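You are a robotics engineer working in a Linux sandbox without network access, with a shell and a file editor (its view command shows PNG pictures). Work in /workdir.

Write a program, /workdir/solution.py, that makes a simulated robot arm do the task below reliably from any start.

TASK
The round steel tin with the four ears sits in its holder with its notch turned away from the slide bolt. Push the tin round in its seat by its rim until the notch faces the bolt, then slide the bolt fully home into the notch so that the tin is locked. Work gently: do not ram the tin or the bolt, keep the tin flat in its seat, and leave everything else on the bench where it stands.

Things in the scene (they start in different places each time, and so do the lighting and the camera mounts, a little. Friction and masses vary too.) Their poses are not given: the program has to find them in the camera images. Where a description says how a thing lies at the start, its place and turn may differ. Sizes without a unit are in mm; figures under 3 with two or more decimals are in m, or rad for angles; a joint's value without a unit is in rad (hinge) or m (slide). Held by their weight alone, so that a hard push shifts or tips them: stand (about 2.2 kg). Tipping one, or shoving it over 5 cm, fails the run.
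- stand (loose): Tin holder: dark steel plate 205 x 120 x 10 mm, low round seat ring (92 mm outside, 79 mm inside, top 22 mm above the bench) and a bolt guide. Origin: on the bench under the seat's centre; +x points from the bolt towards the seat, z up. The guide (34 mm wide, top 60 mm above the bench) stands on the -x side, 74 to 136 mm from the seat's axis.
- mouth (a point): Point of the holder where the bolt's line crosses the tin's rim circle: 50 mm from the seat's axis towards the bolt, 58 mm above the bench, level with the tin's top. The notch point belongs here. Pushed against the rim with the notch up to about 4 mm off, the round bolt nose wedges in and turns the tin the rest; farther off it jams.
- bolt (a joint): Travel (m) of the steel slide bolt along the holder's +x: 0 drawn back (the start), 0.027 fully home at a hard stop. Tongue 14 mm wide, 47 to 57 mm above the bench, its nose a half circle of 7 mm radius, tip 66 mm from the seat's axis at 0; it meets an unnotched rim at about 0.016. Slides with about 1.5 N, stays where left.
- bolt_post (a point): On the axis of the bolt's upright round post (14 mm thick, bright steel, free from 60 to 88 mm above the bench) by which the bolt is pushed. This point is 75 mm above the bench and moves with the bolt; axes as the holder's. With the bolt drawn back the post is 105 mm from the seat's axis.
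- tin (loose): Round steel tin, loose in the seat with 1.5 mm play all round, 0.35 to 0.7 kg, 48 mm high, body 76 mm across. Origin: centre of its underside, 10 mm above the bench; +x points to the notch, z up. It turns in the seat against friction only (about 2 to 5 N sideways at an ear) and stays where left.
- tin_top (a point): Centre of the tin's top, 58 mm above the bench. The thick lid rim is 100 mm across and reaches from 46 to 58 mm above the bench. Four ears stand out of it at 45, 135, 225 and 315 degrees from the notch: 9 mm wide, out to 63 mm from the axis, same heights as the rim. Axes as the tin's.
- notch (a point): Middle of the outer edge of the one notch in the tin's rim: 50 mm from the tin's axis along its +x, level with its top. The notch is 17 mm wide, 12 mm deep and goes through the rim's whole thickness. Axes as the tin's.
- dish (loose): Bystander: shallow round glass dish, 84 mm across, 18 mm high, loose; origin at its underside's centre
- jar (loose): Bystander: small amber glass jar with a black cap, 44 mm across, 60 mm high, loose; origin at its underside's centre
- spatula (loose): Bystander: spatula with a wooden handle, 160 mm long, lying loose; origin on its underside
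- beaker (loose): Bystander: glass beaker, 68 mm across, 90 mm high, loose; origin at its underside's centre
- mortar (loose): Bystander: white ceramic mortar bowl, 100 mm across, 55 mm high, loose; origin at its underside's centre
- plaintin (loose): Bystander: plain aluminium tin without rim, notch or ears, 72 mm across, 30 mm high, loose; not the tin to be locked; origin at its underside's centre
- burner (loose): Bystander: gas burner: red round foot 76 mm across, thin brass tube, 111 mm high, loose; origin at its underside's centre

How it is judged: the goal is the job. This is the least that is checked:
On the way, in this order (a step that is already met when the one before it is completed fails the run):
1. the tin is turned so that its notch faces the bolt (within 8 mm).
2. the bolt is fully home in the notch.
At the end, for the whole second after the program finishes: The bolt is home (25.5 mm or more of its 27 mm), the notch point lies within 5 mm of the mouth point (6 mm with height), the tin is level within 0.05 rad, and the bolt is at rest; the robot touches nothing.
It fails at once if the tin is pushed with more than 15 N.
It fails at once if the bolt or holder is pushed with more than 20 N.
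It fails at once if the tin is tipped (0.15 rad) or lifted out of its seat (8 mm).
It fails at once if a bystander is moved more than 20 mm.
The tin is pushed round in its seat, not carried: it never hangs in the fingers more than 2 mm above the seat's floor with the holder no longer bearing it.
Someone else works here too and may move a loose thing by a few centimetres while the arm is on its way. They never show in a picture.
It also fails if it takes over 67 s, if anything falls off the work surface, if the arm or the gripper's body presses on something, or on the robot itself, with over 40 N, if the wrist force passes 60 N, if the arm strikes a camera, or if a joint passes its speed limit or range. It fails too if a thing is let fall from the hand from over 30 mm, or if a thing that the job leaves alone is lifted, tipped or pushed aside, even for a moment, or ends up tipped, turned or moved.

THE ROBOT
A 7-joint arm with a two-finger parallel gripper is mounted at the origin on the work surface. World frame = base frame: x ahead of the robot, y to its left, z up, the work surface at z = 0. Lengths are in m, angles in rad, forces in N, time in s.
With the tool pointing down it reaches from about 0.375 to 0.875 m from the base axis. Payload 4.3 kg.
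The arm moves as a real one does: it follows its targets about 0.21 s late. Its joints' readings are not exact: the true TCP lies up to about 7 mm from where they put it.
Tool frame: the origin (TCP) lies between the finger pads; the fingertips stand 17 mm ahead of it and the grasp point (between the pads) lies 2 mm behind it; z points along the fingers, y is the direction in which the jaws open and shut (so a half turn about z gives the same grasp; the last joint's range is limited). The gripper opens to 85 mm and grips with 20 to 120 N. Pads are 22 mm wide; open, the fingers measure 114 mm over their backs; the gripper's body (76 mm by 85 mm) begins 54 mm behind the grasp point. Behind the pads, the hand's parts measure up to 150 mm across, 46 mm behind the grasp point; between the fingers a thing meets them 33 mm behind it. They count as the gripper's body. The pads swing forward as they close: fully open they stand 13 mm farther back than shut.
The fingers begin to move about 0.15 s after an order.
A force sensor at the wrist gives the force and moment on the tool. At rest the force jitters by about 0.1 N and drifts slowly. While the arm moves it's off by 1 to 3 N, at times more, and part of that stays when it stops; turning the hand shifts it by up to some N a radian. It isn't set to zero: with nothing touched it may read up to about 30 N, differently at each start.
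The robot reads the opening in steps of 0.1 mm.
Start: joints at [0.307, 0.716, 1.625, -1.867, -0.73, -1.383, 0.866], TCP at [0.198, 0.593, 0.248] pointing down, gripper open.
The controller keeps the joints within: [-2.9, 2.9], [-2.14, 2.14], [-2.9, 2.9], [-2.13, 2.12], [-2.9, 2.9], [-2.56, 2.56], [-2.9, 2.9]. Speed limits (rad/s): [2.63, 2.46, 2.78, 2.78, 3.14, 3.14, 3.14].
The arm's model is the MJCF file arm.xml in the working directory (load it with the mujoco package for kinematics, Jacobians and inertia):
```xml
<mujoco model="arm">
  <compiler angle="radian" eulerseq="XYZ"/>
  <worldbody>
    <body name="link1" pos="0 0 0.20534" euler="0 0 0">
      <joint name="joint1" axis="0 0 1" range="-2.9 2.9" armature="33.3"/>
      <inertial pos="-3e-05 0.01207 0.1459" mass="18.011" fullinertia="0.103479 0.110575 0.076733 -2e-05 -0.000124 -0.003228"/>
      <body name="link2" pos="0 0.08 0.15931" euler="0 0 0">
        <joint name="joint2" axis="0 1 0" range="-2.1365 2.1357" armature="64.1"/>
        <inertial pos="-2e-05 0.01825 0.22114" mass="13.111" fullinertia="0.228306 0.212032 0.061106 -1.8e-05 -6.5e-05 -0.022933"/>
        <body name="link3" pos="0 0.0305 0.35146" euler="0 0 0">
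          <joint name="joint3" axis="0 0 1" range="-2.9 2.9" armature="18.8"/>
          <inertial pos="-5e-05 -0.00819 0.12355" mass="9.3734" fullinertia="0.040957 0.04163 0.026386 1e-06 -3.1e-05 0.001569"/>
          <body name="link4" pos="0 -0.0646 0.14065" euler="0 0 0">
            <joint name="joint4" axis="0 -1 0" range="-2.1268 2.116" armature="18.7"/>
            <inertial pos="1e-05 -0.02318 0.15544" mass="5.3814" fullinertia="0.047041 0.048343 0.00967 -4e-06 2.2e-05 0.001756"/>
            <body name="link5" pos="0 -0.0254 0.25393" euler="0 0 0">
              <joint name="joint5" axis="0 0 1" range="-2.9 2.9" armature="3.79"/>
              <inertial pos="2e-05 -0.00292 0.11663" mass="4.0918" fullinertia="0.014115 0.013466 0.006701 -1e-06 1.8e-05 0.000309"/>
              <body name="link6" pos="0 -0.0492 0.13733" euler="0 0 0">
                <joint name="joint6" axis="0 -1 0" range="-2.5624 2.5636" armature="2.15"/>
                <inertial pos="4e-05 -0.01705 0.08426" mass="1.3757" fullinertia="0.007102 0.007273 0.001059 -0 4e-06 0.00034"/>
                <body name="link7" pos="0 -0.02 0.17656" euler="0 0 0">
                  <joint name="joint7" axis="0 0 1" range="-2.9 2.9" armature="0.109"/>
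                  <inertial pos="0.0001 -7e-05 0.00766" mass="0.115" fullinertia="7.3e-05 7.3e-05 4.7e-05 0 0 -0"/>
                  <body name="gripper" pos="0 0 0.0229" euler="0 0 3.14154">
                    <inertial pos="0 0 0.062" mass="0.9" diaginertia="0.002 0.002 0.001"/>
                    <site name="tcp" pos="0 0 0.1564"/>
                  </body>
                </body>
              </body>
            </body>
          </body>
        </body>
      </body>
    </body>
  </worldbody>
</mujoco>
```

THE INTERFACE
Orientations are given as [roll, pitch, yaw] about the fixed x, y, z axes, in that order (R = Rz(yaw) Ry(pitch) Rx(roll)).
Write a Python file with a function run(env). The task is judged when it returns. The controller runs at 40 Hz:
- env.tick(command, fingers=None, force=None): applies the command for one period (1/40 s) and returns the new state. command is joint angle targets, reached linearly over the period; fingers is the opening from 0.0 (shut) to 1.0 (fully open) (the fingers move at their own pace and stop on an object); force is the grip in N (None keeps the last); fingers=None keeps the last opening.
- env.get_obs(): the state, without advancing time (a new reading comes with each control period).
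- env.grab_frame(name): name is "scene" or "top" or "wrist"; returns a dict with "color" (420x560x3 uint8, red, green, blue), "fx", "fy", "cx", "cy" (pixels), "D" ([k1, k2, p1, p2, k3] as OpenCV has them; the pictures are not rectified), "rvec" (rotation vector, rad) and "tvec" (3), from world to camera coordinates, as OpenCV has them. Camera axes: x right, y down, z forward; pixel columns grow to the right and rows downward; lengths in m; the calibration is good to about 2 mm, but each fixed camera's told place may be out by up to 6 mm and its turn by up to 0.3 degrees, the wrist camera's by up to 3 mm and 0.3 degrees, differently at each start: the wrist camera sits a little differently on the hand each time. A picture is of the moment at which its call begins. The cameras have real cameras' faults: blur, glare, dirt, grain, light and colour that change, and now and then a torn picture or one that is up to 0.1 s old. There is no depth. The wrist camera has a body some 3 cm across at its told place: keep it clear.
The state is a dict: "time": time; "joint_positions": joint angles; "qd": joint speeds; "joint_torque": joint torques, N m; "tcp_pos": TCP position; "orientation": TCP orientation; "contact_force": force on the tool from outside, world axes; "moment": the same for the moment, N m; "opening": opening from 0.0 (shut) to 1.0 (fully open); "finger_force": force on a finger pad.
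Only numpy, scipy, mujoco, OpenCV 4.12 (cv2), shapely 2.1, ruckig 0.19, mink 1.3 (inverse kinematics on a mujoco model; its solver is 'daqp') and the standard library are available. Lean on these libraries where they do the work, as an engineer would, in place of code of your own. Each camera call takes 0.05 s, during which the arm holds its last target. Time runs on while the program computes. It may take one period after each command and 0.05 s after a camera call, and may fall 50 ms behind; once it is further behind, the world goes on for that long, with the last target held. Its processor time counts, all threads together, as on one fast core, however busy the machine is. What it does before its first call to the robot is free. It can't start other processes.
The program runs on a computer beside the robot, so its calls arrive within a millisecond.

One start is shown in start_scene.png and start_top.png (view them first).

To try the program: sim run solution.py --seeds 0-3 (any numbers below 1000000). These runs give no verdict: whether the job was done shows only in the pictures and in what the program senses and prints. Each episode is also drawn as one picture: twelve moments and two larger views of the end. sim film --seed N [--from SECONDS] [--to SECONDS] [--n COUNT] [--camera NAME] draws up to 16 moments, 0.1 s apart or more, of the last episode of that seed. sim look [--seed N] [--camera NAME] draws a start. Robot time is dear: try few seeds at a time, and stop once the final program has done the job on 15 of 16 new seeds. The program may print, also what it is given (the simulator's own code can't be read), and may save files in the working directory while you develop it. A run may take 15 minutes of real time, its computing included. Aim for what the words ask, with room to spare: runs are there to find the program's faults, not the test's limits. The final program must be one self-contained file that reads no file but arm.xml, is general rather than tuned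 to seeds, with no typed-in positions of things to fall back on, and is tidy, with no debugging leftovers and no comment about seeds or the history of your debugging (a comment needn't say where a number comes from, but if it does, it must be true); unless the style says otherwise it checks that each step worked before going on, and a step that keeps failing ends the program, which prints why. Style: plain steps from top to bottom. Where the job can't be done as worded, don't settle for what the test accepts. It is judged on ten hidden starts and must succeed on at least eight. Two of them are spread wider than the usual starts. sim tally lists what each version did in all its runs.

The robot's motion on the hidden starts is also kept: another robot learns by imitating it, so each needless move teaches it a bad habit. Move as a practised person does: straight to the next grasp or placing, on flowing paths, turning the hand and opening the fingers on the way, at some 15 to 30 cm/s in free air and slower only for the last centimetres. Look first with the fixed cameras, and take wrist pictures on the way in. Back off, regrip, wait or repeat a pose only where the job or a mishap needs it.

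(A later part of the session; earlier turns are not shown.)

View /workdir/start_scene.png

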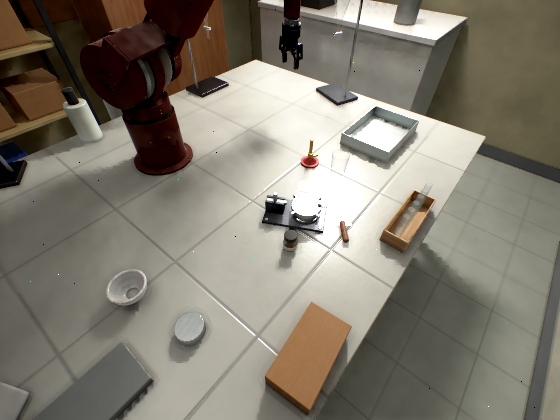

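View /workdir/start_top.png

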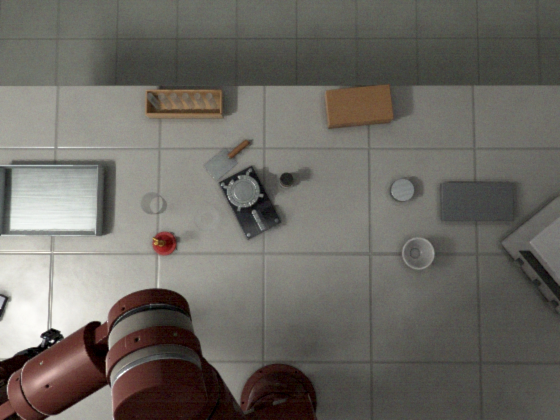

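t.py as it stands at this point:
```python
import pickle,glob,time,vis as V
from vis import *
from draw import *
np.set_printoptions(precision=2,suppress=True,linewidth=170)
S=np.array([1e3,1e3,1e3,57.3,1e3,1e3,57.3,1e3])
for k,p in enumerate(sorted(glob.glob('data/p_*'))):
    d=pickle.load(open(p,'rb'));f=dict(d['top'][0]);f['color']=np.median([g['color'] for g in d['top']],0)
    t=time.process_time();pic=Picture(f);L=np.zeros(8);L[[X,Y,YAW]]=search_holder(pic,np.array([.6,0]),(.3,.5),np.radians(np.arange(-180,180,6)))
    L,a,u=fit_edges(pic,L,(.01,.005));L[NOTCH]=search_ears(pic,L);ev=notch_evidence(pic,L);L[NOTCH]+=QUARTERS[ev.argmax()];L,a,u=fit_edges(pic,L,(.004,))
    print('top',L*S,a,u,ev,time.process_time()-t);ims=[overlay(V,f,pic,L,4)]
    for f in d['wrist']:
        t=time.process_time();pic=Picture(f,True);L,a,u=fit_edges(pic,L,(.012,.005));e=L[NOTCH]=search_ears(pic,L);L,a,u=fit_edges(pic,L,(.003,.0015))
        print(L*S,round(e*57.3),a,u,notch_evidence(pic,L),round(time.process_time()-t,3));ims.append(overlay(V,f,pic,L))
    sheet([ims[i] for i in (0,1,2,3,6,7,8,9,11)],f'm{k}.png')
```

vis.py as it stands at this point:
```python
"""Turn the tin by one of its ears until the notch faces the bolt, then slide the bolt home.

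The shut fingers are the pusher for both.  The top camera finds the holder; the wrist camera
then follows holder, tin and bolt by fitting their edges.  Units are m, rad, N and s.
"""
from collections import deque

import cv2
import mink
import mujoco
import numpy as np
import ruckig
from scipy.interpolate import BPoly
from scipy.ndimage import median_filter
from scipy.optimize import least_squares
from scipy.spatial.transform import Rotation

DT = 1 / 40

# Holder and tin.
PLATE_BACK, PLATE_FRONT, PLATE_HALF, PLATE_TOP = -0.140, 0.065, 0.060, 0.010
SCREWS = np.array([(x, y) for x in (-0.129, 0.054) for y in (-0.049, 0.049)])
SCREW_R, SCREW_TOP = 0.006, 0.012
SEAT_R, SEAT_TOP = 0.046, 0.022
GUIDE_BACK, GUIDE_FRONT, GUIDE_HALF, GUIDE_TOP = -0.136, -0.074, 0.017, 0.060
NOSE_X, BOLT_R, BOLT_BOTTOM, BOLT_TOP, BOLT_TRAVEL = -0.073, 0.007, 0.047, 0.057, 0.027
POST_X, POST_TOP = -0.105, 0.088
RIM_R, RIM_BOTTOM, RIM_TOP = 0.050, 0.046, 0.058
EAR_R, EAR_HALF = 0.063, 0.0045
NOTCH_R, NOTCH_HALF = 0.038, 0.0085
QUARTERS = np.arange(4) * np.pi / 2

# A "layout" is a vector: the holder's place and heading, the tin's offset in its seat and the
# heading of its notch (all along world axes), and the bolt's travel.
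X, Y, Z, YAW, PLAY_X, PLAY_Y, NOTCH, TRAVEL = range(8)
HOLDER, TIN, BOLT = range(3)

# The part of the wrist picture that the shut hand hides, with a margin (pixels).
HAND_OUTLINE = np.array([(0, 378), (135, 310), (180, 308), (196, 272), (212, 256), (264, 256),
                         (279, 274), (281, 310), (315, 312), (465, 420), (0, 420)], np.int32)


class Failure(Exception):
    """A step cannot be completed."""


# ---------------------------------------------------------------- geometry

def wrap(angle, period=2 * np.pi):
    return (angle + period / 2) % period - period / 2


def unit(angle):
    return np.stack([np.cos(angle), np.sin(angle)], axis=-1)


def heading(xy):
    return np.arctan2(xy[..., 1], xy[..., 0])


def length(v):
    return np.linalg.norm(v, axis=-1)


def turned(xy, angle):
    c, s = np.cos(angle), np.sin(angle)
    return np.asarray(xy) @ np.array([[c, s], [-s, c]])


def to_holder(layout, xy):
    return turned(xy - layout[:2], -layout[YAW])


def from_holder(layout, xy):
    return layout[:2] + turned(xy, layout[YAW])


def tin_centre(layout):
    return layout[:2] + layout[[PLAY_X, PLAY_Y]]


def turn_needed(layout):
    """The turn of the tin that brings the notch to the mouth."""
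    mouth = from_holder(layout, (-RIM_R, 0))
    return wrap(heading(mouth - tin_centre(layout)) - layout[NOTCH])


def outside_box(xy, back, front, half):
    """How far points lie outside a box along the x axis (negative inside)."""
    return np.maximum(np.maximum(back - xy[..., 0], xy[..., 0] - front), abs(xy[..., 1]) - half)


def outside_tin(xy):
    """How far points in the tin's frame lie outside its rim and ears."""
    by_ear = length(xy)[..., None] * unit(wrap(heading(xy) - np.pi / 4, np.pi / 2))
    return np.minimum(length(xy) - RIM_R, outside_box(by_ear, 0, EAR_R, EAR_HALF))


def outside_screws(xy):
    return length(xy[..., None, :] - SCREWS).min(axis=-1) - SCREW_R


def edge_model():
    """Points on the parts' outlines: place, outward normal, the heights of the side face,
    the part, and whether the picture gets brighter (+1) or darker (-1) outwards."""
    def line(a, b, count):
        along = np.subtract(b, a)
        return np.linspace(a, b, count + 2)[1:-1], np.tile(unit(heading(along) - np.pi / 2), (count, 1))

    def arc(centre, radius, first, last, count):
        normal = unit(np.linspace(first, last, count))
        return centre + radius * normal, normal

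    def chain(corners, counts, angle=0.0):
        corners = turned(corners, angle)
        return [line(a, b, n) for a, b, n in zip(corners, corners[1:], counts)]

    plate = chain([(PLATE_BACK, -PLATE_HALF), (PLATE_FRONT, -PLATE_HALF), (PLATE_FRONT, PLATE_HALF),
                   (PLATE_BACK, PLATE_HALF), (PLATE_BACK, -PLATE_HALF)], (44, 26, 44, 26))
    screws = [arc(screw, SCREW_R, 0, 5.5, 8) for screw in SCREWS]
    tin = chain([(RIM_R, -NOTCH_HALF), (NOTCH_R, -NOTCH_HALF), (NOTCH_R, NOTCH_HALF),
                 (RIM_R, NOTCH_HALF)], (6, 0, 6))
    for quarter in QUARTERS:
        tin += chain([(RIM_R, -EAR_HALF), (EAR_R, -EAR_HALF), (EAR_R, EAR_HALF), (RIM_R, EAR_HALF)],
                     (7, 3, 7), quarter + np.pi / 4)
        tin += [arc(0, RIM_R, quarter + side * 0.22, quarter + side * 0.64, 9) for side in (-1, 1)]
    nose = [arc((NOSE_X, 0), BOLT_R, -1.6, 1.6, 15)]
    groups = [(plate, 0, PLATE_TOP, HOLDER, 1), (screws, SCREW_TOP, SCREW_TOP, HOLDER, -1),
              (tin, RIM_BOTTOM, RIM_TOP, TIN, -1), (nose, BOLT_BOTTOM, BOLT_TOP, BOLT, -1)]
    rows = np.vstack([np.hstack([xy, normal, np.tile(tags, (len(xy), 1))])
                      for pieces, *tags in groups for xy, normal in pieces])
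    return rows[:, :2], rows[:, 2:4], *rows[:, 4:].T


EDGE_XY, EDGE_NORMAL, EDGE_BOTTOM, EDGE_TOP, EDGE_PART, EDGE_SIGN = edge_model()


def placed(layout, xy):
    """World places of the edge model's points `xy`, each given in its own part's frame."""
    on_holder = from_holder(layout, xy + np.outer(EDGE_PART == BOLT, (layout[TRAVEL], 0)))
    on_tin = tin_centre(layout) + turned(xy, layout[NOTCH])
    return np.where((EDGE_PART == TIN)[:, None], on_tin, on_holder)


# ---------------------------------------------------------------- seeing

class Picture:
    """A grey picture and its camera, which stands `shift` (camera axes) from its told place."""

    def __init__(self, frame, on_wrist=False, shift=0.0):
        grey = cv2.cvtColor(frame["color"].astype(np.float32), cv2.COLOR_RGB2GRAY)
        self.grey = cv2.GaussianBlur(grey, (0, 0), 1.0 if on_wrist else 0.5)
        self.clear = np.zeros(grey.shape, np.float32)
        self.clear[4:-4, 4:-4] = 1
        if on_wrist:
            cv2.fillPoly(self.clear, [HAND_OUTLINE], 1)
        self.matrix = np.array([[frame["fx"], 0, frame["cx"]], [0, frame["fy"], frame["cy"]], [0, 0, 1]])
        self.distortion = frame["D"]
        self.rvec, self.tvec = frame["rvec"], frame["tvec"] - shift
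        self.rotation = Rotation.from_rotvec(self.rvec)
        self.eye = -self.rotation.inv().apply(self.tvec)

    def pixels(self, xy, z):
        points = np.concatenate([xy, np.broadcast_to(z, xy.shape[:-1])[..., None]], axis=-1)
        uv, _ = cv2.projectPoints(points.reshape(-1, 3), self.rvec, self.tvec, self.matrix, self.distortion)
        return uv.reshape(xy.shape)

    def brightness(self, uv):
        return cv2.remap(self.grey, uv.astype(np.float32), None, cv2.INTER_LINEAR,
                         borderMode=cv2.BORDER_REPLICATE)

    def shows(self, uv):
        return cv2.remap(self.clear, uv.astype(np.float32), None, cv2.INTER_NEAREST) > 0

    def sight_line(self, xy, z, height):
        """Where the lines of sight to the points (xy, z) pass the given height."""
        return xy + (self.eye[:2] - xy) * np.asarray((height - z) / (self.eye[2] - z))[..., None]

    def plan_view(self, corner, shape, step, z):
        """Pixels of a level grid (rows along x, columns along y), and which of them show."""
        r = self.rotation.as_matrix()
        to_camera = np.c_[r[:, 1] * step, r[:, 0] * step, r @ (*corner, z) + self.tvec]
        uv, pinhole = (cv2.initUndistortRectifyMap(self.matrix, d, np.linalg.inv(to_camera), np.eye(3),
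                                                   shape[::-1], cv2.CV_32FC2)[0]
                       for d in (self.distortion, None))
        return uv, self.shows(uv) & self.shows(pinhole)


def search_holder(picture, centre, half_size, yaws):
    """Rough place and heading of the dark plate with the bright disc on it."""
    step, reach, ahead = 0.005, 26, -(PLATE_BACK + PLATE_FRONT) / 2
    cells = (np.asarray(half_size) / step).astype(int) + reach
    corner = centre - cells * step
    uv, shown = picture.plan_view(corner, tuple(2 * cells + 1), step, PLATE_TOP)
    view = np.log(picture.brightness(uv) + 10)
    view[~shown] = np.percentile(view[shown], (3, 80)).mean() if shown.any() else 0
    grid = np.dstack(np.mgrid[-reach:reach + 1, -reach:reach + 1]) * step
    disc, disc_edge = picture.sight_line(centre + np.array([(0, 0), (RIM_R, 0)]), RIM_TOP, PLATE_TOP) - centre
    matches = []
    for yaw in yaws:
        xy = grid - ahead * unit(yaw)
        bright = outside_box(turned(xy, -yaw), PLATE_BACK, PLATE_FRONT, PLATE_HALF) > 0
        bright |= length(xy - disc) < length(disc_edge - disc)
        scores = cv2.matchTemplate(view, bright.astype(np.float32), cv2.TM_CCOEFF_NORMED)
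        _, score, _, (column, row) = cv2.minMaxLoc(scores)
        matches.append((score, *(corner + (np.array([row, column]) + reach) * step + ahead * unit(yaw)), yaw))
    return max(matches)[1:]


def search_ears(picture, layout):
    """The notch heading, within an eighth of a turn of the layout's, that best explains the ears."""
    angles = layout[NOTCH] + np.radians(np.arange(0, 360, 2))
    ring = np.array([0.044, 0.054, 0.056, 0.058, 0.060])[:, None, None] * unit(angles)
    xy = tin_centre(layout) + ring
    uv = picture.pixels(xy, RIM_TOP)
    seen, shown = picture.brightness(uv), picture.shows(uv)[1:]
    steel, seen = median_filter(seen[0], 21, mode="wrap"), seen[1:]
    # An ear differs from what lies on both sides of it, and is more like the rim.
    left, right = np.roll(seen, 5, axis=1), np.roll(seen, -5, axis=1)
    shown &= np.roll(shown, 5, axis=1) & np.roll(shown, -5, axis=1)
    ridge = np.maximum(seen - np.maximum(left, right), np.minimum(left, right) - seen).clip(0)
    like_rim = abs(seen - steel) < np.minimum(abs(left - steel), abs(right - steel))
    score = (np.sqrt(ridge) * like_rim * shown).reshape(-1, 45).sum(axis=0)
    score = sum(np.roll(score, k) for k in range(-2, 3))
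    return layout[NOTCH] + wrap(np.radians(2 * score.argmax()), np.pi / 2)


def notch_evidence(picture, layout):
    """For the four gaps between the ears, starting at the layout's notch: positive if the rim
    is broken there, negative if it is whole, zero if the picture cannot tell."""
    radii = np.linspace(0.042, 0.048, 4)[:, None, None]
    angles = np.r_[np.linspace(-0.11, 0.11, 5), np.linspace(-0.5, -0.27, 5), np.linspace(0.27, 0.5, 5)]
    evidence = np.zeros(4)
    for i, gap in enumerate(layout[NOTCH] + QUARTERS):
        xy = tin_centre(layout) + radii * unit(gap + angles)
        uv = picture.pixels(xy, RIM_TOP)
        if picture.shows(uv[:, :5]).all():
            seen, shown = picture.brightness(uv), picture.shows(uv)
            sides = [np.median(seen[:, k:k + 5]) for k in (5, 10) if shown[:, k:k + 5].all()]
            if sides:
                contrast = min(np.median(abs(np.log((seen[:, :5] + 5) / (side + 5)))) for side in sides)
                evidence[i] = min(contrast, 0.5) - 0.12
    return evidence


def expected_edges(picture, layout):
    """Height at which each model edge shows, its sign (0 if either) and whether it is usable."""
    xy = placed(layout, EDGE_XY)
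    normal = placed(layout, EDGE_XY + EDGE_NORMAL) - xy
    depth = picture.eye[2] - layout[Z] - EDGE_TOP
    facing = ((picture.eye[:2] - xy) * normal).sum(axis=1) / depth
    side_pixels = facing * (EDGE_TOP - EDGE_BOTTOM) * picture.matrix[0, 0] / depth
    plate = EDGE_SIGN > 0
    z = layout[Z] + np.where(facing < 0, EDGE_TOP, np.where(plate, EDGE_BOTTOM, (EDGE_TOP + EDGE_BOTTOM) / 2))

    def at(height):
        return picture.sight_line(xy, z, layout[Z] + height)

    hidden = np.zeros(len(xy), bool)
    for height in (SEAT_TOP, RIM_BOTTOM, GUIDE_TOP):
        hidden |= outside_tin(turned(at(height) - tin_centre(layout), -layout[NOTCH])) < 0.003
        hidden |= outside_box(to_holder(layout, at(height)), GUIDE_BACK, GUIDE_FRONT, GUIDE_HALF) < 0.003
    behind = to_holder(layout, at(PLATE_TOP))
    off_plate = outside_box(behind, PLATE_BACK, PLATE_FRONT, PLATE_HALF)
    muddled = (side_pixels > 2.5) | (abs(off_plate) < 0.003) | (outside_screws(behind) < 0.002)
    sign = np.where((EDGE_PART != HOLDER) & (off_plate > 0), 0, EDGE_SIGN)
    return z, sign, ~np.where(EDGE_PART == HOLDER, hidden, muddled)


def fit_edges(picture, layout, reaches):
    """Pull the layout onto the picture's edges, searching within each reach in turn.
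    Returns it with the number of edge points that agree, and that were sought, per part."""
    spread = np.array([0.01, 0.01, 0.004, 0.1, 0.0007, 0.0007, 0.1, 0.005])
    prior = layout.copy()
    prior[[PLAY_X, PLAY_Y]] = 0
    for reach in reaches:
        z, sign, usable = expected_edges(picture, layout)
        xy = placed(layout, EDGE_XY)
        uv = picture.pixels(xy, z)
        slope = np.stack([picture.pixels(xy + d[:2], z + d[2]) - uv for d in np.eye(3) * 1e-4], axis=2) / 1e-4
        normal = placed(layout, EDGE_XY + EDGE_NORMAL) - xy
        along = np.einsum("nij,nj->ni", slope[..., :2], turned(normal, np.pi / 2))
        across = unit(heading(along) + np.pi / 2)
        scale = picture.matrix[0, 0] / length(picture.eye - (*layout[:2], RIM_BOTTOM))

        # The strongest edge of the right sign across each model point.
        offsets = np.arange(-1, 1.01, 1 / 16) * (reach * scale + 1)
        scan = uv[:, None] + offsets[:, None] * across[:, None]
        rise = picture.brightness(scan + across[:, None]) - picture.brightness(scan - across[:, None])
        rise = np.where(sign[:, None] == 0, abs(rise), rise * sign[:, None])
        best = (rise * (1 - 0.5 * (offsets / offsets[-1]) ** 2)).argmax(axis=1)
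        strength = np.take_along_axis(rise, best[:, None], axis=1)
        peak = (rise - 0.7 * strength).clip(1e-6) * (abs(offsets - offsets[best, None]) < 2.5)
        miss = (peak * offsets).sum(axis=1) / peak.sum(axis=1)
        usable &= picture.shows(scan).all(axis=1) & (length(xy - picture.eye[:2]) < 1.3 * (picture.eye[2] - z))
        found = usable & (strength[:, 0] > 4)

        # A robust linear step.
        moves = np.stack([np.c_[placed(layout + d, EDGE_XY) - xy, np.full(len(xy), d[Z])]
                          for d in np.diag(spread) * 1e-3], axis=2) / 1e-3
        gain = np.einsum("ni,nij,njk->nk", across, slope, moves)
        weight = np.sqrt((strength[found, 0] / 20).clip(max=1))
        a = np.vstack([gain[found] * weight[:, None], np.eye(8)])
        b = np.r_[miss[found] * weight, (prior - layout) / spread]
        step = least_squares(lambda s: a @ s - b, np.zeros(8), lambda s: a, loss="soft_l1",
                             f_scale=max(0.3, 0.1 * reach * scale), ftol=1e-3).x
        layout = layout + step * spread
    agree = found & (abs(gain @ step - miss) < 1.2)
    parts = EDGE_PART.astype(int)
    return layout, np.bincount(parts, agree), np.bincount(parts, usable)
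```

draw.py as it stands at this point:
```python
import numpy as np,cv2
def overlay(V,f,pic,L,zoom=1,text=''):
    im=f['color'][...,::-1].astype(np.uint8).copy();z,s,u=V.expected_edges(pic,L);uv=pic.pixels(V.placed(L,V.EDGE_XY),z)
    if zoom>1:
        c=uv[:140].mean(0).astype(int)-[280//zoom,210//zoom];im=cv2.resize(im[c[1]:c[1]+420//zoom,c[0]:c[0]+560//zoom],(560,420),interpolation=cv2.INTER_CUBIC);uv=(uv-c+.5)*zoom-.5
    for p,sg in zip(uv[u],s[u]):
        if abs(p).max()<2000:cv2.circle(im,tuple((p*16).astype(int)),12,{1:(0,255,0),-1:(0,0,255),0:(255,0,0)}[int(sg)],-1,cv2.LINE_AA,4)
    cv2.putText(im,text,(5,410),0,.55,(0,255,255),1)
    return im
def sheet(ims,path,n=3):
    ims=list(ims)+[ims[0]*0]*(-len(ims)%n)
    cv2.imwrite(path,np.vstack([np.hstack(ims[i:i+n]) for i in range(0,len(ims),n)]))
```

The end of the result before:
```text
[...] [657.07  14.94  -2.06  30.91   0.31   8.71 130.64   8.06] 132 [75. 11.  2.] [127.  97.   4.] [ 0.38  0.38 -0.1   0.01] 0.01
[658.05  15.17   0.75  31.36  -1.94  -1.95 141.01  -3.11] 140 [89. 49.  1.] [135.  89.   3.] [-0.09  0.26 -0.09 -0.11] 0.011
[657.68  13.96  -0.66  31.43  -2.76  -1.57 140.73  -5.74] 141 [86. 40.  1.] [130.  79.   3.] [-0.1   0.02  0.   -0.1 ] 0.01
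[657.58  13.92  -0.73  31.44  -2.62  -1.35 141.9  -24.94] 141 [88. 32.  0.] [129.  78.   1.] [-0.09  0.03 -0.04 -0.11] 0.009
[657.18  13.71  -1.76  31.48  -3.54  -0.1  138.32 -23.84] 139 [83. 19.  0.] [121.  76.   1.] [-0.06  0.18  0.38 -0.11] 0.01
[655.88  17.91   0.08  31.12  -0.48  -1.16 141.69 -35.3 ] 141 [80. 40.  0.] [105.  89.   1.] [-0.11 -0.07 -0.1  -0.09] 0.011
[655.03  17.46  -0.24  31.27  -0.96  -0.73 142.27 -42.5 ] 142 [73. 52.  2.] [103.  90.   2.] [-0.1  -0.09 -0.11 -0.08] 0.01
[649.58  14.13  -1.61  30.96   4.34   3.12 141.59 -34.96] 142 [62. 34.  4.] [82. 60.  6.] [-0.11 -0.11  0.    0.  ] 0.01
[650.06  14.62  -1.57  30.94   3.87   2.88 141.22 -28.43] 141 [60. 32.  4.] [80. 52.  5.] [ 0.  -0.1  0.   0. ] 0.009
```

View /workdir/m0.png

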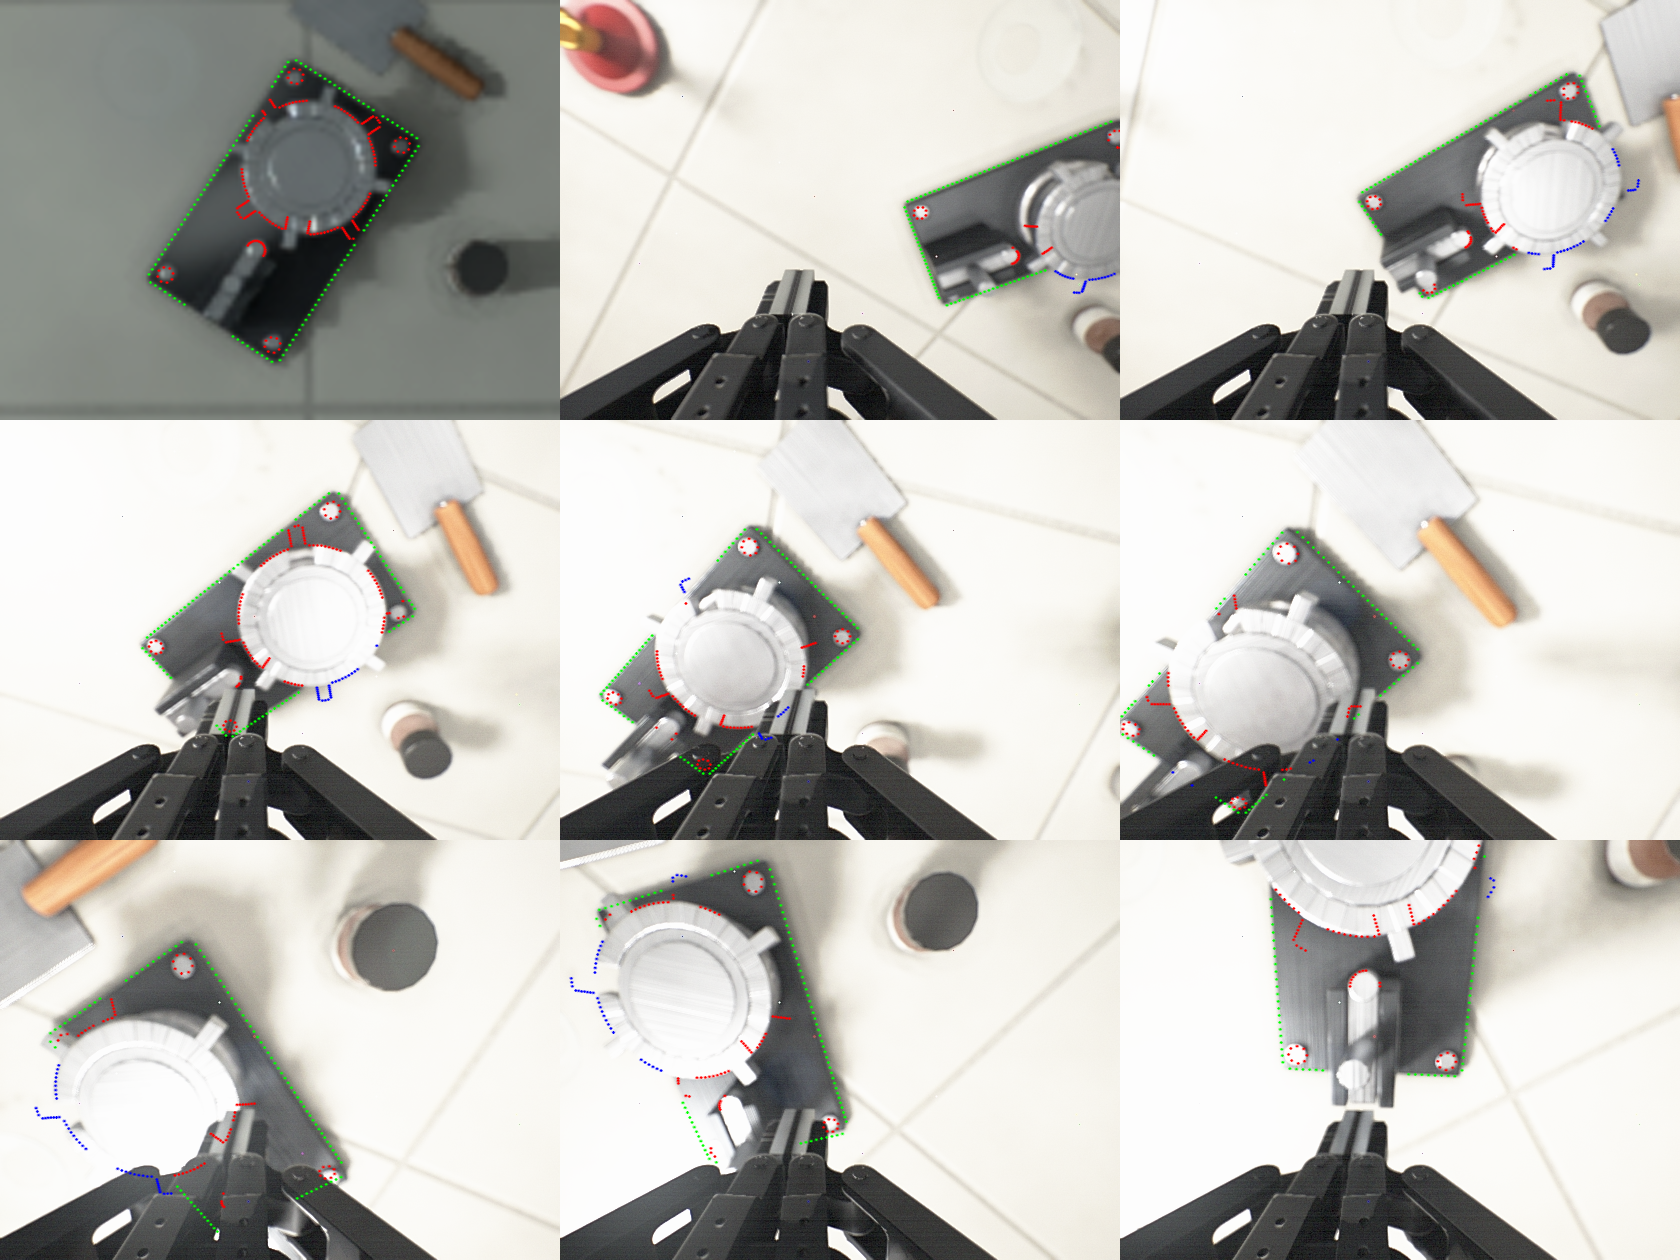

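```bash
cd /workdir; sed -i 's/\[HAND_OUTLINE\], 1)/[HAND_OUTLINE], 0)/; s/np.radians(2 \* score.argmax())/np.radians(2 * score.argmax() - 45)/; s/= -0.140, 0.065,/= -0.143, 0.062,/; s/(-0.129, 0.054)/(-0.131, 0.050)/' vis.py
sed -i 's/(-0.049, 0.049)/(-0.048, 0.048)/' vis.py
sed -i 's/    if zoom>1:/    u=u\&pic.shows(uv[None])[0]\n    if zoom>1:/' draw.py
OMP_NUM_THREADS=1 python t.py
```

View /workdir/m1.png

```text
top [569.88 -33.49  12.35 -33.49  -3.97   3.48  29.78  -6.06] [161. 137.  15.] [161. 138.  15.] [ 0.38 -0.08 -0.01 -0.05] 0.041046519000000004
[567.46 -44.01  -3.02 -33.09  -3.21   1.73  28.61  -3.88] 26 [90. 29. 11.] [104.  37.  11.] [ 0.   -0.09 -0.07  0.  ] 0.014
[567.24 -44.14  -0.04 -32.98  -4.23   4.29  29.97  -5.96] 29 [88. 88.  9.] [107. 103.   9.] [ 0.25 -0.11 -0.09 -0.1 ] 0.013
[565.69 -44.9    0.64 -32.84  -3.97   4.04  30.23  -5.96] 29 [72. 91.  0.] [103. 103.   0.] [ 0.06 -0.09 -0.11 -0.12] 0.012
[563.9  -45.89  -0.2  -32.65  -3.81   5.09  29.86 -10.28] 29 [73. 56.  1.] [102.  82.   4.] [-0.02 -0.09  0.   -0.11] 0.012
[562.08 -45.42  -2.18 -32.75  -4.8    5.06  30.05 -12.85] 29 [71. 44.  1.] [101.  68.   2.] [ 0.07 -0.08  0.   -0.11] 0.012
[562.23 -45.55  -2.04 -32.71  -4.96   5.16  30.02 -15.07] 29 [67. 45.  1.] [100.  62.   2.] [ 0.07 -0.08  0.   -0.11] 0.013
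[564.88 -47.82   0.3  -32.57  -5.52   6.99  29.73 -15.07] 30 [45. 25.  0.] [87. 44.  0.] [ 0.26 -0.08  0.    0.  ] 0.013
[564.53 -40.34  -2.47 -32.78  -3.01   5.13  28.68 -15.07] 27 [65. 32.  0.] [74. 53.  0.] [-0.12  0.    0.   -0.11] 0.013
[563.31 -40.38   2.33 -32.77  -3.99   2.48  30.1   -4.81] 29 [57. 62.  6.] [ 88. 103.   6.] [-0.11 -0.12 -0.1  -0.1 ] 0.013
[565.4  -41.41  -0.67 -32.83  -4.61   3.52  29.91  -6.22] 31 [74. 50. 11.] [83. 60. 13.] [ 0.  -0.1 -0.1  0. ] 0.012
[565.26 -41.39  -1.06 -32.84  -4.45   3.77  30.39  -5.87] 31 [68. 37.  6.] [82. 45. 10.] [ 0.   -0.1  -0.11  0.  ] 0.011
top [609.24 -24.31   1.39   5.58  -5.     0.15 272.05  -4.99] [167. 145.  15.] [167. 145.  15.] [-0.05  0.01 -0.01  0.38] 0.03726734000000009
[612.63 -26.43  -0.85   5.76  -4.99  -0.28 272.25  -5.4 ] 273 [74. 47.  4.] [80. 58.  7.] [ 0.14  0.   -0.06 -0.04] 0.011
[610.82 -25.98   1.62   6.08  -4.66   0.5  272.37  -5.4 ] 271 [71. 65.  0.] [77. 88.  0.] [-0.03 -0.07 -0.06 -0.06] 0.011
[610.15 -28.27  -1.21   5.75  -4.87   0.79 272.76  -5.4 ] 274 [87. 65.  0.] [103.  82.   0.] [-0.01 -0.06 -0.09  0.  ] 0.012
[608.79 -28.77  -0.76   5.88  -5.37   0.77 272.15  -8.33] 271 [91. 56.  1.] [105.  60.   2.] [ 0.   -0.03 -0.07 -0.09] 0.011
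[608.06 -29.15  -0.68   5.88  -5.26   0.52 272.23  -7.97] 273 [72. 50.  1.] [92. 62.  4.] [ 0.   -0.07 -0.1  -0.08] 0.011
[608.07 -29.26  -0.52   5.89  -5.17   0.59 272.24  -5.91] 273 [70. 52.  1.] [91. 62.  4.] [ 0.   -0.07 -0.08 -0.08] 0.011
[607.51 -28.7   -1.39   5.75  -6.92  -0.04 271.19  -7.24] 270 [54. 26.  0.] [73. 32.  1.] [ 0.   -0.07 -0.07 -0.03] 0.013
[608.14 -24.6   -3.81   5.45  -1.06   3.61 265.46  -7.24] 264 [67. 18.  0.] [78. 44.  0.] [ 0.38  0.11 -0.07  0.  ] 0.015
[607.17 -25.36  -0.52   5.83  -5.37  -0.72 272.34  -4.34] 273 [55. 83.  5.] [91. 91.  6.] [ 0.38 -0.05 -0.12 -0.02] 0.014
[608.24 -25.48  -2.36   5.94  -5.22  -0.55 272.82  -5.71] 272 [70. 52.  4.] [81. 60. 15.] [ 0.    0.    0.   -0.09] 0.013
[608.44 -25.36  -2.03   5.89  -5.36  -0.26 273.05  -5.44] 272 [62. 49.  3.] [77. 53. 12.] [ 0.    0.    0.   -0.09] 0.011
top [617.65  29.46   5.29 -28.03  -4.27   2.83 209.54  -5.14] [159. 127.  15.] [160. 132.  15.] [-0.04 -0.03  0.38 -0.07] 0.03736443999999994
[611.75  18.15  -3.02 -28.32  -2.92  -0.   206.3   -4.8 ] 204 [95. 20. 11.] [108.  38.  11.] [-0.05  0.    0.   -0.1 ] 0.013
[611.11  18.13  -1.74 -28.32  -4.17   3.31 209.62  -6.02] 209 [95. 77.  8.] [106.  98.   9.] [ 0.17 -0.09 -0.1  -0.04] 0.012
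[611.    16.84  -0.88 -27.87  -5.3    4.53 209.74  -6.02] 211 [72. 91.  0.] [103.  97.   0.] [ 0.38 -0.04 -0.09 -0.03] 0.011
[611.42  15.22  -0.27 -27.9   -6.1    5.68 209.75 -12.43] 211 [64. 72.  1.] [106.  79.   4.] [ 0.   -0.1  -0.1  -0.08] 0.013
[610.91  14.57  -0.71 -28.04  -6.34   5.94 209.58 -13.39] 209 [68. 56.  0.] [105.  60.   1.] [ 0.   -0.09 -0.09 -0.06] 0.012
[610.75  14.55  -0.83 -28.08  -6.17   5.98 209.55 -14.34] 209 [68. 53.  0.] [104.  58.   1.] [ 0.   -0.09 -0.09 -0.05] 0.012
[610.35  14.8   -1.39 -28.04  -6.09   6.51 209.25 -14.34] 206 [62. 34.  0.] [96. 38.  0.] [ 0.    0.   -0.1  -0.04] 0.012
[609.99  22.27  -1.19 -28.31  -6.41   3.75 209.72 -14.34] 209 [62. 28.  0.] [73. 47.  0.] [ 0.   -0.1  -0.02  0.  ] 0.013
[609.08  22.72  -1.43 -27.91  -5.35   2.69 209.72  -6.43] 211 [68. 84.  5.] [ 92. 100.   6.] [ 0.38 -0.1   0.01 -0.11] 0.012
[609.31  21.47  -2.58 -27.89  -4.69   2.89 209.31  -6.16] 210 [68. 48. 11.] [83. 60. 15.] [ 0.38  0.    0.   -0.1 ] 0.012
[609.13  21.84  -2.87 -27.87  -4.46   2.99 209.82  -5.81] 209 [68. 37.  6.] [82. 48. 12.] [ 0.38  0.    0.   -0.1 ] 0.011
top [653.52  37.02  11.93  30.73  -3.    -2.11   6.04  -2.33] [153. 135.  15.] [159. 135.  15.] [ 0.38 -0.05 -0.04 -0.06] 0.03976175000000004
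[662.72  19.79   0.35  30.99  -4.45   0.77   2.5   -2.33] 4 [67. 26.  0.] [72. 31.  0.] [ 0.25 -0.09 -0.08 -0.08] 0.014
[660.58  19.2    2.4   31.14  -2.75  -1.19   6.13  -2.33] 5 [66. 42.  0.] [74. 47.  0.] [ 0.34 -0.06  0.    0.  ] 0.013
[659.51  18.01   2.33  30.9   -2.32  -1.59   5.94  -2.33] 5 [61. 29.  0.] [77. 36.  0.] [ 0.38 -0.06  0.    0.  ] 0.014
[660.65  16.87   0.95  31.37  -4.04  -3.01   6.21  -2.33] 7 [88. 56.  0.] [99. 65.  0.] [ 0.19 -0.06 -0.1   0.  ] 0.012
[660.46  15.68   0.1   31.45  -4.92  -2.67   5.81  -2.44] 5 [88. 43.  1.] [100.  49.   1.] [ 0.3  -0.04 -0.06  0.  ] 0.012
[660.29  15.63  -0.26  31.44  -4.98  -2.74   5.79  -2.61] 5 [90. 38.  1.] [100.  45.   1.] [ 0.28 -0.06 -0.06  0.  ] 0.011
[660.01  15.41  -1.11  31.5   -5.28  -1.9    5.07  -2.61] 4 [75. 22.  0.] [93. 29.  0.] [ 0.   -0.07  0.01  0.  ] 0.012
[658.43  19.41   0.23  31.16  -3.15  -2.73   6.36  -2.61] 5 [71. 37.  0.] [84. 47.  0.] [ 0.15 -0.06  0.   -0.08] 0.012
[657.68  18.99  -0.18  31.23  -3.74  -2.45   6.24  -4.3 ] 7 [70. 85.  6.] [97. 94.  6.] [ 0.38 -0.08 -0.08 -0.08] 0.013
[652.17  16.04  -1.04  31.14   1.86   1.17   6.33   2.75] 7 [66. 54. 15.] [84. 57. 15.] [ 0.    0.   -0.09 -0.08] 0.012
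[652.86  16.63  -1.13  31.11   1.18   0.86   6.35   1.91] 5 [65. 52. 15.] [83. 52. 15.] [ 0.    0.   -0.09  0.  ] 0.012
```

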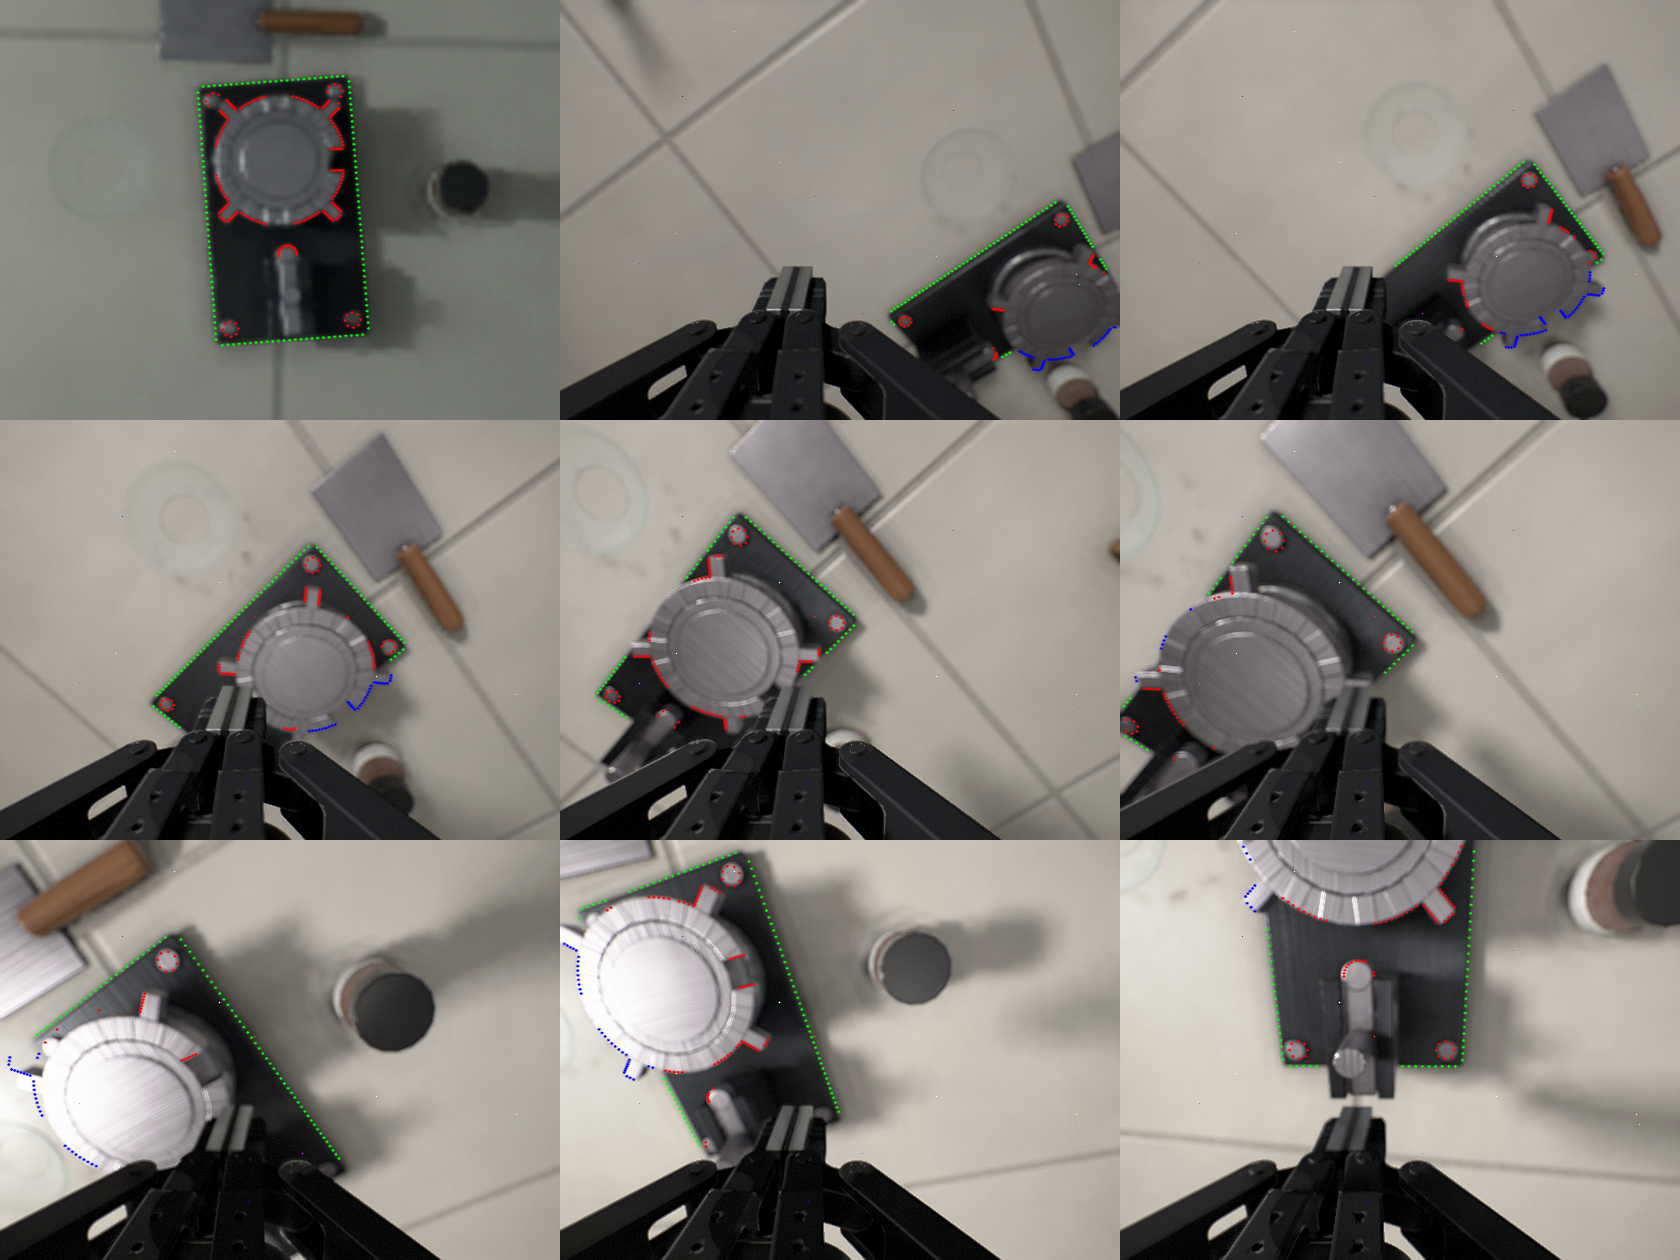

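```bash
cd /workdir; python - <<'E'
s=open('vis.py').read()
s=s.replace("-0.143, 0.062,","-0.1375, 0.0675,").replace("(-0.131, 0.050)","(-0.126, 0.056)").replace("(-0.048, 0.048)","(-0.049, 0.049)")
s=s.replace("""        rise = picture.brightness(scan + across[:, None]) - picture.brightness(scan - across[:, None])
        rise = np.where(sign[:, None] == 0, abs(rise), rise * sign[:, None])
        best = (rise * (1 - 0.5 * (offsets / offsets[-1]) ** 2)).argmax(axis=1)
""","""        outer, inner = (picture.brightness(scan + side * across[:, None]) for side in (1, -1))
        rise = np.where(sign[:, None] == 0, abs(outer - inner), (outer - inner) * sign[:, None])
        best = (rise / (outer + inner + 20) * (1 - 0.5 * (offsets / offsets[-1]) ** 2)).argmax(axis=1)
""")
s=s.replace('''def search_holder(''','''def search_fingertip(picture):
    """Match score and pixel of the end of the seam between the shut pads."""
    sketch = np.full((50, 66), 1.0, np.float32)
    for shade, outline in ((0.0, [(-41, 42), (-31, 16), (-24, 12), (26, 12), (29, 17), (28, 42)]),
                           (0.8, [(-28, 42), (-13, 0), (15, 0), (8, 42)]),
                           (0.3, [(-13, 42), (-2, 0), (2, 0), (-7, 42)])):
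        cv2.fillPoly(sketch, [np.array(outline) + (33, 12)], shade)
    scores = cv2.matchTemplate(np.log(picture.grey[236:322, 188:286] + 10), sketch, cv2.TM_CCOEFF_NORMED)
    _, score, _, corner = cv2.minMaxLoc(scores)
    return score, np.add(corner, (188 + 33, 236 + 12))


def search_holder(''')
open('vis.py','w').write(s)
E
cat > t2.py <<'E'
import pickle,glob,time,vis as V
from vis import *
from draw import *
np.set_printoptions(precision=2,suppress=True,linewidth=170)
S=np.array([1e3,1e3,1e3,57.3,1e3,1e3,57.3,1e3]);avg=[]
for k,p in enumerate(sorted(glob.glob('data/p_*'))):
    d=pickle.load(open(p,'rb'));f=dict(d['top'][0]);f['color']=np.median([g['color'] for g in d['top']],0)
    pic=Picture(f);L=np.zeros(8);L[[X,Y,YAW]]=search_holder(pic,np.array([.6,0]),(.3,.5),np.radians(np.arange(-180,180,6)))
    L,a,u=fit_edges(pic,L,(.01,.005));L[NOTCH]=search_ears(pic,L);ev=notch_evidence(pic,L);L[NOTCH]+=QUARTERS[ev.argmax()];L,a,u=fit_edges(pic,L,(.004,))
    A=[];B=[]
    for i,f in enumerate(d['wrist']):
        pic=Picture(f,True);L[TRAVEL]=0;t=time.process_time();sh=search_holder(pic,L[:2]+[.03,-.02],(.07,.07),L[YAW]+np.radians(np.arange(-24,25,6)));t=time.process_time()-t
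        L,a,u=fit_edges(pic,L,(.012,.005));L,a,u=fit_edges(pic,L,(.003,.0015))
        print(L*S,a,u,search_fingertip(pic),(sh-L[[X,Y,YAW]])*S[[0,1,3]],round(t,3))
        if i>=5:
            w=f['obs']['orientation'][2];A.append(np.c_[np.eye(2),unit(w),-unit(w+np.pi/2)]);B.append(L[:2])
        if i>=1:
            g=np.dstack(np.mgrid[-.012:.012:.0002,-.012:.012:.0002])
            for j,sc in enumerate(SCREWS):
                uv=pic.pixels(from_holder(L,sc+g[::3,::3]),L[Z]+SCREW_TOP)
                if pic.shows(uv).all():
                    b=pic.brightness(uv);m=(length(g[::3,::3])<.009);w_=(b>(np.percentile(b[m],10)+np.percentile(b[m],85))/2)&m
                    avg.append((j,*(g[::3,::3][w_].mean(0)*1e3),np.sqrt(w_.sum()*.36/np.pi)))
    print('offset in tool',np.linalg.lstsq(np.vstack(A),np.hstack(B))[0]*1e3)
avg=np.array(avg)
for j in range(4):print(SCREWS[j]*1e3,np.median(avg[avg[:,0]==j],0))
E
OMP_NUM_THREADS=1 python t2.py
```

```text
[563.03 -40.93  -2.44 -33.11   0.49  -0.29  29.18   1.32] [81. 29. 11.] [92. 37. 11.] (0.9047783613204956, array([238, 270])) [-3.27  6.17 -0.33] 0.005
[562.55 -41.23  -0.51 -33.     0.39   1.04  29.97  -0.39] [95. 89.  9.] [105. 104.   9.] (0.8900207281112671, array([238, 270])) [-5.2   6.17 -0.11] 0.005
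[560.96 -41.89   0.21 -32.82   0.64   0.96  30.2   -0.  ] [79. 89.  0.] [103. 104.   0.] (0.6361446380615234, array([238, 270])) [-4.05  1.6  -0.17] 0.005
[559.19 -42.77  -0.78 -32.64   0.57   2.11  29.84  -4.04] [82. 55.  2.] [102.  84.   4.] (0.9008010029792786, array([238, 270])) [-3.82  1.92 -0.19] 0.005
[557.35 -42.23  -2.54 -32.74  -0.39   1.99  30.05  -6.44] [74. 42.  1.] [100.  65.   2.] (0.8764463067054749, array([238, 270])) [1.32 0.58 0.11] 0.005
[557.42 -42.3   -2.52 -32.71  -0.58   2.07  30.05  -7.23] [71. 42.  1.] [100.  62.   3.] (0.869228184223175, array([238, 270])) [-0.63 -3.86 -0.03] 0.004
[556.95 -42.12  -2.96 -32.7    0.11   3.48  28.57   0.  ] [61. 24.  0.] [85. 42.  0.] (0.6832565069198608, array([238, 272])) [-0.08 -4.09 -0.01] 0.005
[559.44 -37.24  -1.15 -32.73   1.3    1.06  29.16   0.  ] [70. 32.  0.] [74. 52.  0.] (0.5781325697898865, array([238, 271])) [-3.03 -3.79  0.03] 0.005
[558.65 -37.26   2.36 -32.69   0.65  -0.58  30.12   0.78] [61. 64.  6.] [ 87. 102.   6.] (0.5366552472114563, array([238, 272])) [-7.96 -0.72  5.96] 0.004
[560.83 -38.44  -0.81 -32.83  -0.05   0.53  29.87  -0.78] [77. 45. 11.] [83. 59. 13.] (0.9149938225746155, array([238, 270])) [-5.9   5.45  6.14] 0.005
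[560.73 -38.36  -1.18 -32.81   0.06   0.74  30.37  -0.43] [73. 37.  6.] [82. 45. 10.] (0.8733880519866943, array([238, 271])) [-8.67  9.13  5.98] 0.005
offset in tool [562.3  -41.38  -4.4   -0.6 ]
[607.62 -27.64  -1.82   5.78   0.17  -0.14 272.23  -0.24] [82. 49.  5.] [82. 60.  7.] (0.8897834420204163, array([236, 266])) [-3.68  6.21 -0.2 ] 0.005
[605.4  -26.71   1.38   6.02   0.7    1.04 272.34   0.  ] [74. 64.  0.] [77. 88.  0.] (0.8282314538955688, array([236, 266])) [-2.96  2.59 -0.24] 0.005
[604.65 -28.84  -1.31   5.76   0.49   1.18 272.79   0.  ] [97. 61.  0.] [105.  79.   0.] (0.6628443002700806, array([236, 266])) [0.55 0.8  0.26] 0.005
[603.23 -29.31  -1.14   5.89   0.     1.3  272.12  -1.62] [98. 56.  1.] [104.  61.   2.] (0.7955687046051025, array([236, 265])) [ 1.25 -1.02 -0.13] 0.005
[602.44 -29.61  -1.18   5.9    0.05   0.97 272.23   4.45] [81. 44.  2.] [92. 62.  4.] (0.7371653318405151, array([236, 266])) [ 0.6  -1.11 -0.01] 0.005
[602.43 -29.72  -1.09   5.89   0.07   0.99 272.23  -0.28] [77. 46.  2.] [90. 62.  4.] (0.7315585613250732, array([236, 266])) [-0.17 -1.3   0.01] 0.005
[601.79 -29.14  -2.01   5.77  -1.97   0.35 271.    -1.36] [65. 26.  0.] [74. 32.  1.] (0.7771669626235962, array([236, 267])) [ 0.45 -1.99  0.12] 0.004
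[604.01 -22.36 -12.7    5.5    0.96   7.61 265.79   0.  ] [69. 15.  0.] [79. 44.  0.] (0.617206871509552, array([236, 267])) [-2.39 -8.26  0.27] 0.005
[601.65 -25.71  -0.52   5.86   0.14  -0.38 272.34   1.03] [56. 85.  6.] [91. 92.  6.] (0.4258660078048706, array([233, 278])) [-2.8  -3.29 -0.36] 0.005
[602.98 -26.01  -2.35   5.93   0.02  -0.03 272.82  -0.42] [77. 51.  4.] [81. 60. 15.] (0.9001815915107727, array([236, 267])) [-7.08  2.5   5.93] 0.005
[603.13 -25.91  -2.25   5.87  -0.04   0.2  272.88  -0.11] [69. 49.  3.] [77. 53. 12.] (0.8651147484779358, array([235, 268])) [-5.91  2.14  6.06] 0.005
offset in tool [606.9  -27.39  -4.52  -1.98]
[606.93  20.73  -2.95 -28.29   0.88  -0.66 208.76   0.64] [82. 17. 11.] [94. 37. 11.] (0.9084322452545166, array([237, 269])) [2.06 4.81 0.27] 0.005
[606.33  20.6   -2.07 -28.24   0.53   0.68 209.58  -0.69] [99. 74.  8.] [104.  96.   9.] (0.8457693457603455, array([237, 270])) [-3.58  3.54 -0.06] 0.005
[605.77  19.53  -1.31 -27.87  -0.17   1.71 209.73   0.  ] [77. 88.  0.] [103.  97.   0.] (0.5374402403831482, array([237, 271])) [-3.6  -0.49 -0.36] 0.005
[606.29  17.95  -0.55 -27.91  -1.08   3.01 209.75  -6.83] [63. 71.  1.] [106.  79.   4.] (0.8790393471717834, array([237, 269])) [-4.58  0.22  0.04] 0.005
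[605.95  17.27  -0.9  -28.03  -1.52   3.29 209.58  -7.21] [70. 56.  1.] [105.  60.   2.] (0.8496356010437012, array([237, 270])) [-3.73 -0.7   0.11] 0.004
[605.76  17.29  -1.07 -28.05  -1.35   3.33 209.56  -0.89] [66. 53.  0.] [103.  58.   1.] (0.83371502161026, array([237, 270])) [-3.92  3.53  0.03] 0.005
[605.23  17.55  -1.79 -28.02  -1.34   3.98 209.15   0.  ] [63. 33.  0.] [96. 38.  0.] (0.5359016060829163, array([236, 275])) [ 1.42 -1.73 -0.03] 0.005
[604.93  25.23  -1.2  -28.32  -1.32   0.8  209.74   0.  ] [62. 28.  0.] [72. 47.  0.] (0.4914460778236389, array([237, 271])) [-3.8  -4.12  0.3 ] 0.005
[603.96  25.55  -1.62 -27.82  -0.2   -0.02 209.73  -0.56] [71. 84.  5.] [ 91. 100.   6.] (0.42153769731521606, array([234, 282])) [-6.65  1.39  5.5 ] 0.005
[604.56  23.99  -2.49 -27.93   0.05   0.37 209.32  -0.77] [74. 48. 12.] [83. 60. 15.] (0.8455266952514648, array([237, 270])) [-3.11  8.55  6.11] 0.005
[604.38  24.38  -2.91 -27.89   0.29   0.52 209.89  -0.44] [71. 36.  7.] [82. 49. 12.] (0.7655423879623413, array([237, 271])) [-6.17 10.01 11.97] 0.005
offset in tool [611.    22.37  -6.68   2.28]
[658.32  16.5   -0.12  31.04   1.03   0.18   6.27   0.  ] [71. 25.  0.] [74. 26.  0.] (0.8979747295379639, array([231, 268])) [-3.27  6.11 -0.29] 0.005
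[656.39  15.16   0.09  31.16   1.75   0.22   6.53   0.  ] [69. 41.  0.] [75. 45.  0.] (0.8977119326591492, array([231, 268])) [-3.08  4.39 -0.12] 0.005
[654.1   14.24   1.1   31.16   2.9    0.67   6.43   0.  ] [60. 32.  0.] [77. 36.  0.] (0.5915128588676453, array([230, 271])) [-2.76  4.03 -0.  ] 0.005
[655.96  13.78   0.41  31.39   0.37  -0.14   6.18   0.  ] [89. 55.  0.] [99. 65.  0.] (0.9024940133094788, array([231, 268])) [-1.91  3.57 -0.22] 0.005
[655.63  12.68  -0.45  31.44  -0.51   0.07   5.73   0.04] [94. 39.  1.] [100.  49.   1.] (0.8830931782722473, array([231, 268])) [ 0.21 -0.67 -0.05] 0.005
[655.52  12.63  -0.67  31.44  -0.55   0.08   5.7   -0.19] [94. 37.  1.] [100.  44.   1.] (0.8669525384902954, array([231, 268])) [-0.03  3.31 -0.01] 0.005
[655.2   12.44  -1.45  31.51  -1.08   0.41   5.03   0.  ] [88. 22.  0.] [95. 27.  0.] (0.7114565968513489, array([230, 270])) [ 0.18  3.45 -0.07] 0.005
[653.77  16.73  -0.16  31.13   1.35   0.23   6.23   0.  ] [77. 37.  0.] [84. 47.  0.] (0.614208459854126, array([229, 270])) [-5.8   2.02  6.38] 0.005
[653.03  16.26  -0.37  31.23   0.82   0.34   6.26   1.05] [75. 84.  6.] [98. 94.  6.] (0.4445115625858307, array([226, 284])) [-4.3  -1.44 -0.1 ] 0.005
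[654.02  17.24  -0.88  31.21   0.02  -0.01   6.3    0.57] [68. 56. 15.] [82. 57. 15.] (0.8215742111206055, array([231, 269])) [-8.12  5.2   6.02] 0.005
[654.1   17.48  -1.03  31.18  -0.06   0.02   6.36   0.45] [65. 51. 15.] [80. 51. 15.] (0.6832336187362671, array([230, 271])) [-5.14 -2.11  0.03] 0.005
offset in tool [657.66  16.32  -3.71  -1.45]
[-126.  -49.] [ 0.    0.01 -0.26  6.4 ]
[-126.   49.] [ 1.   -0.16  1.7   6.6 ]
[ 56. -49.] [ 2.   -0.78 -0.23  6.31]
[56. 49.] [ 3.   -0.69  1.16  6.36]
```

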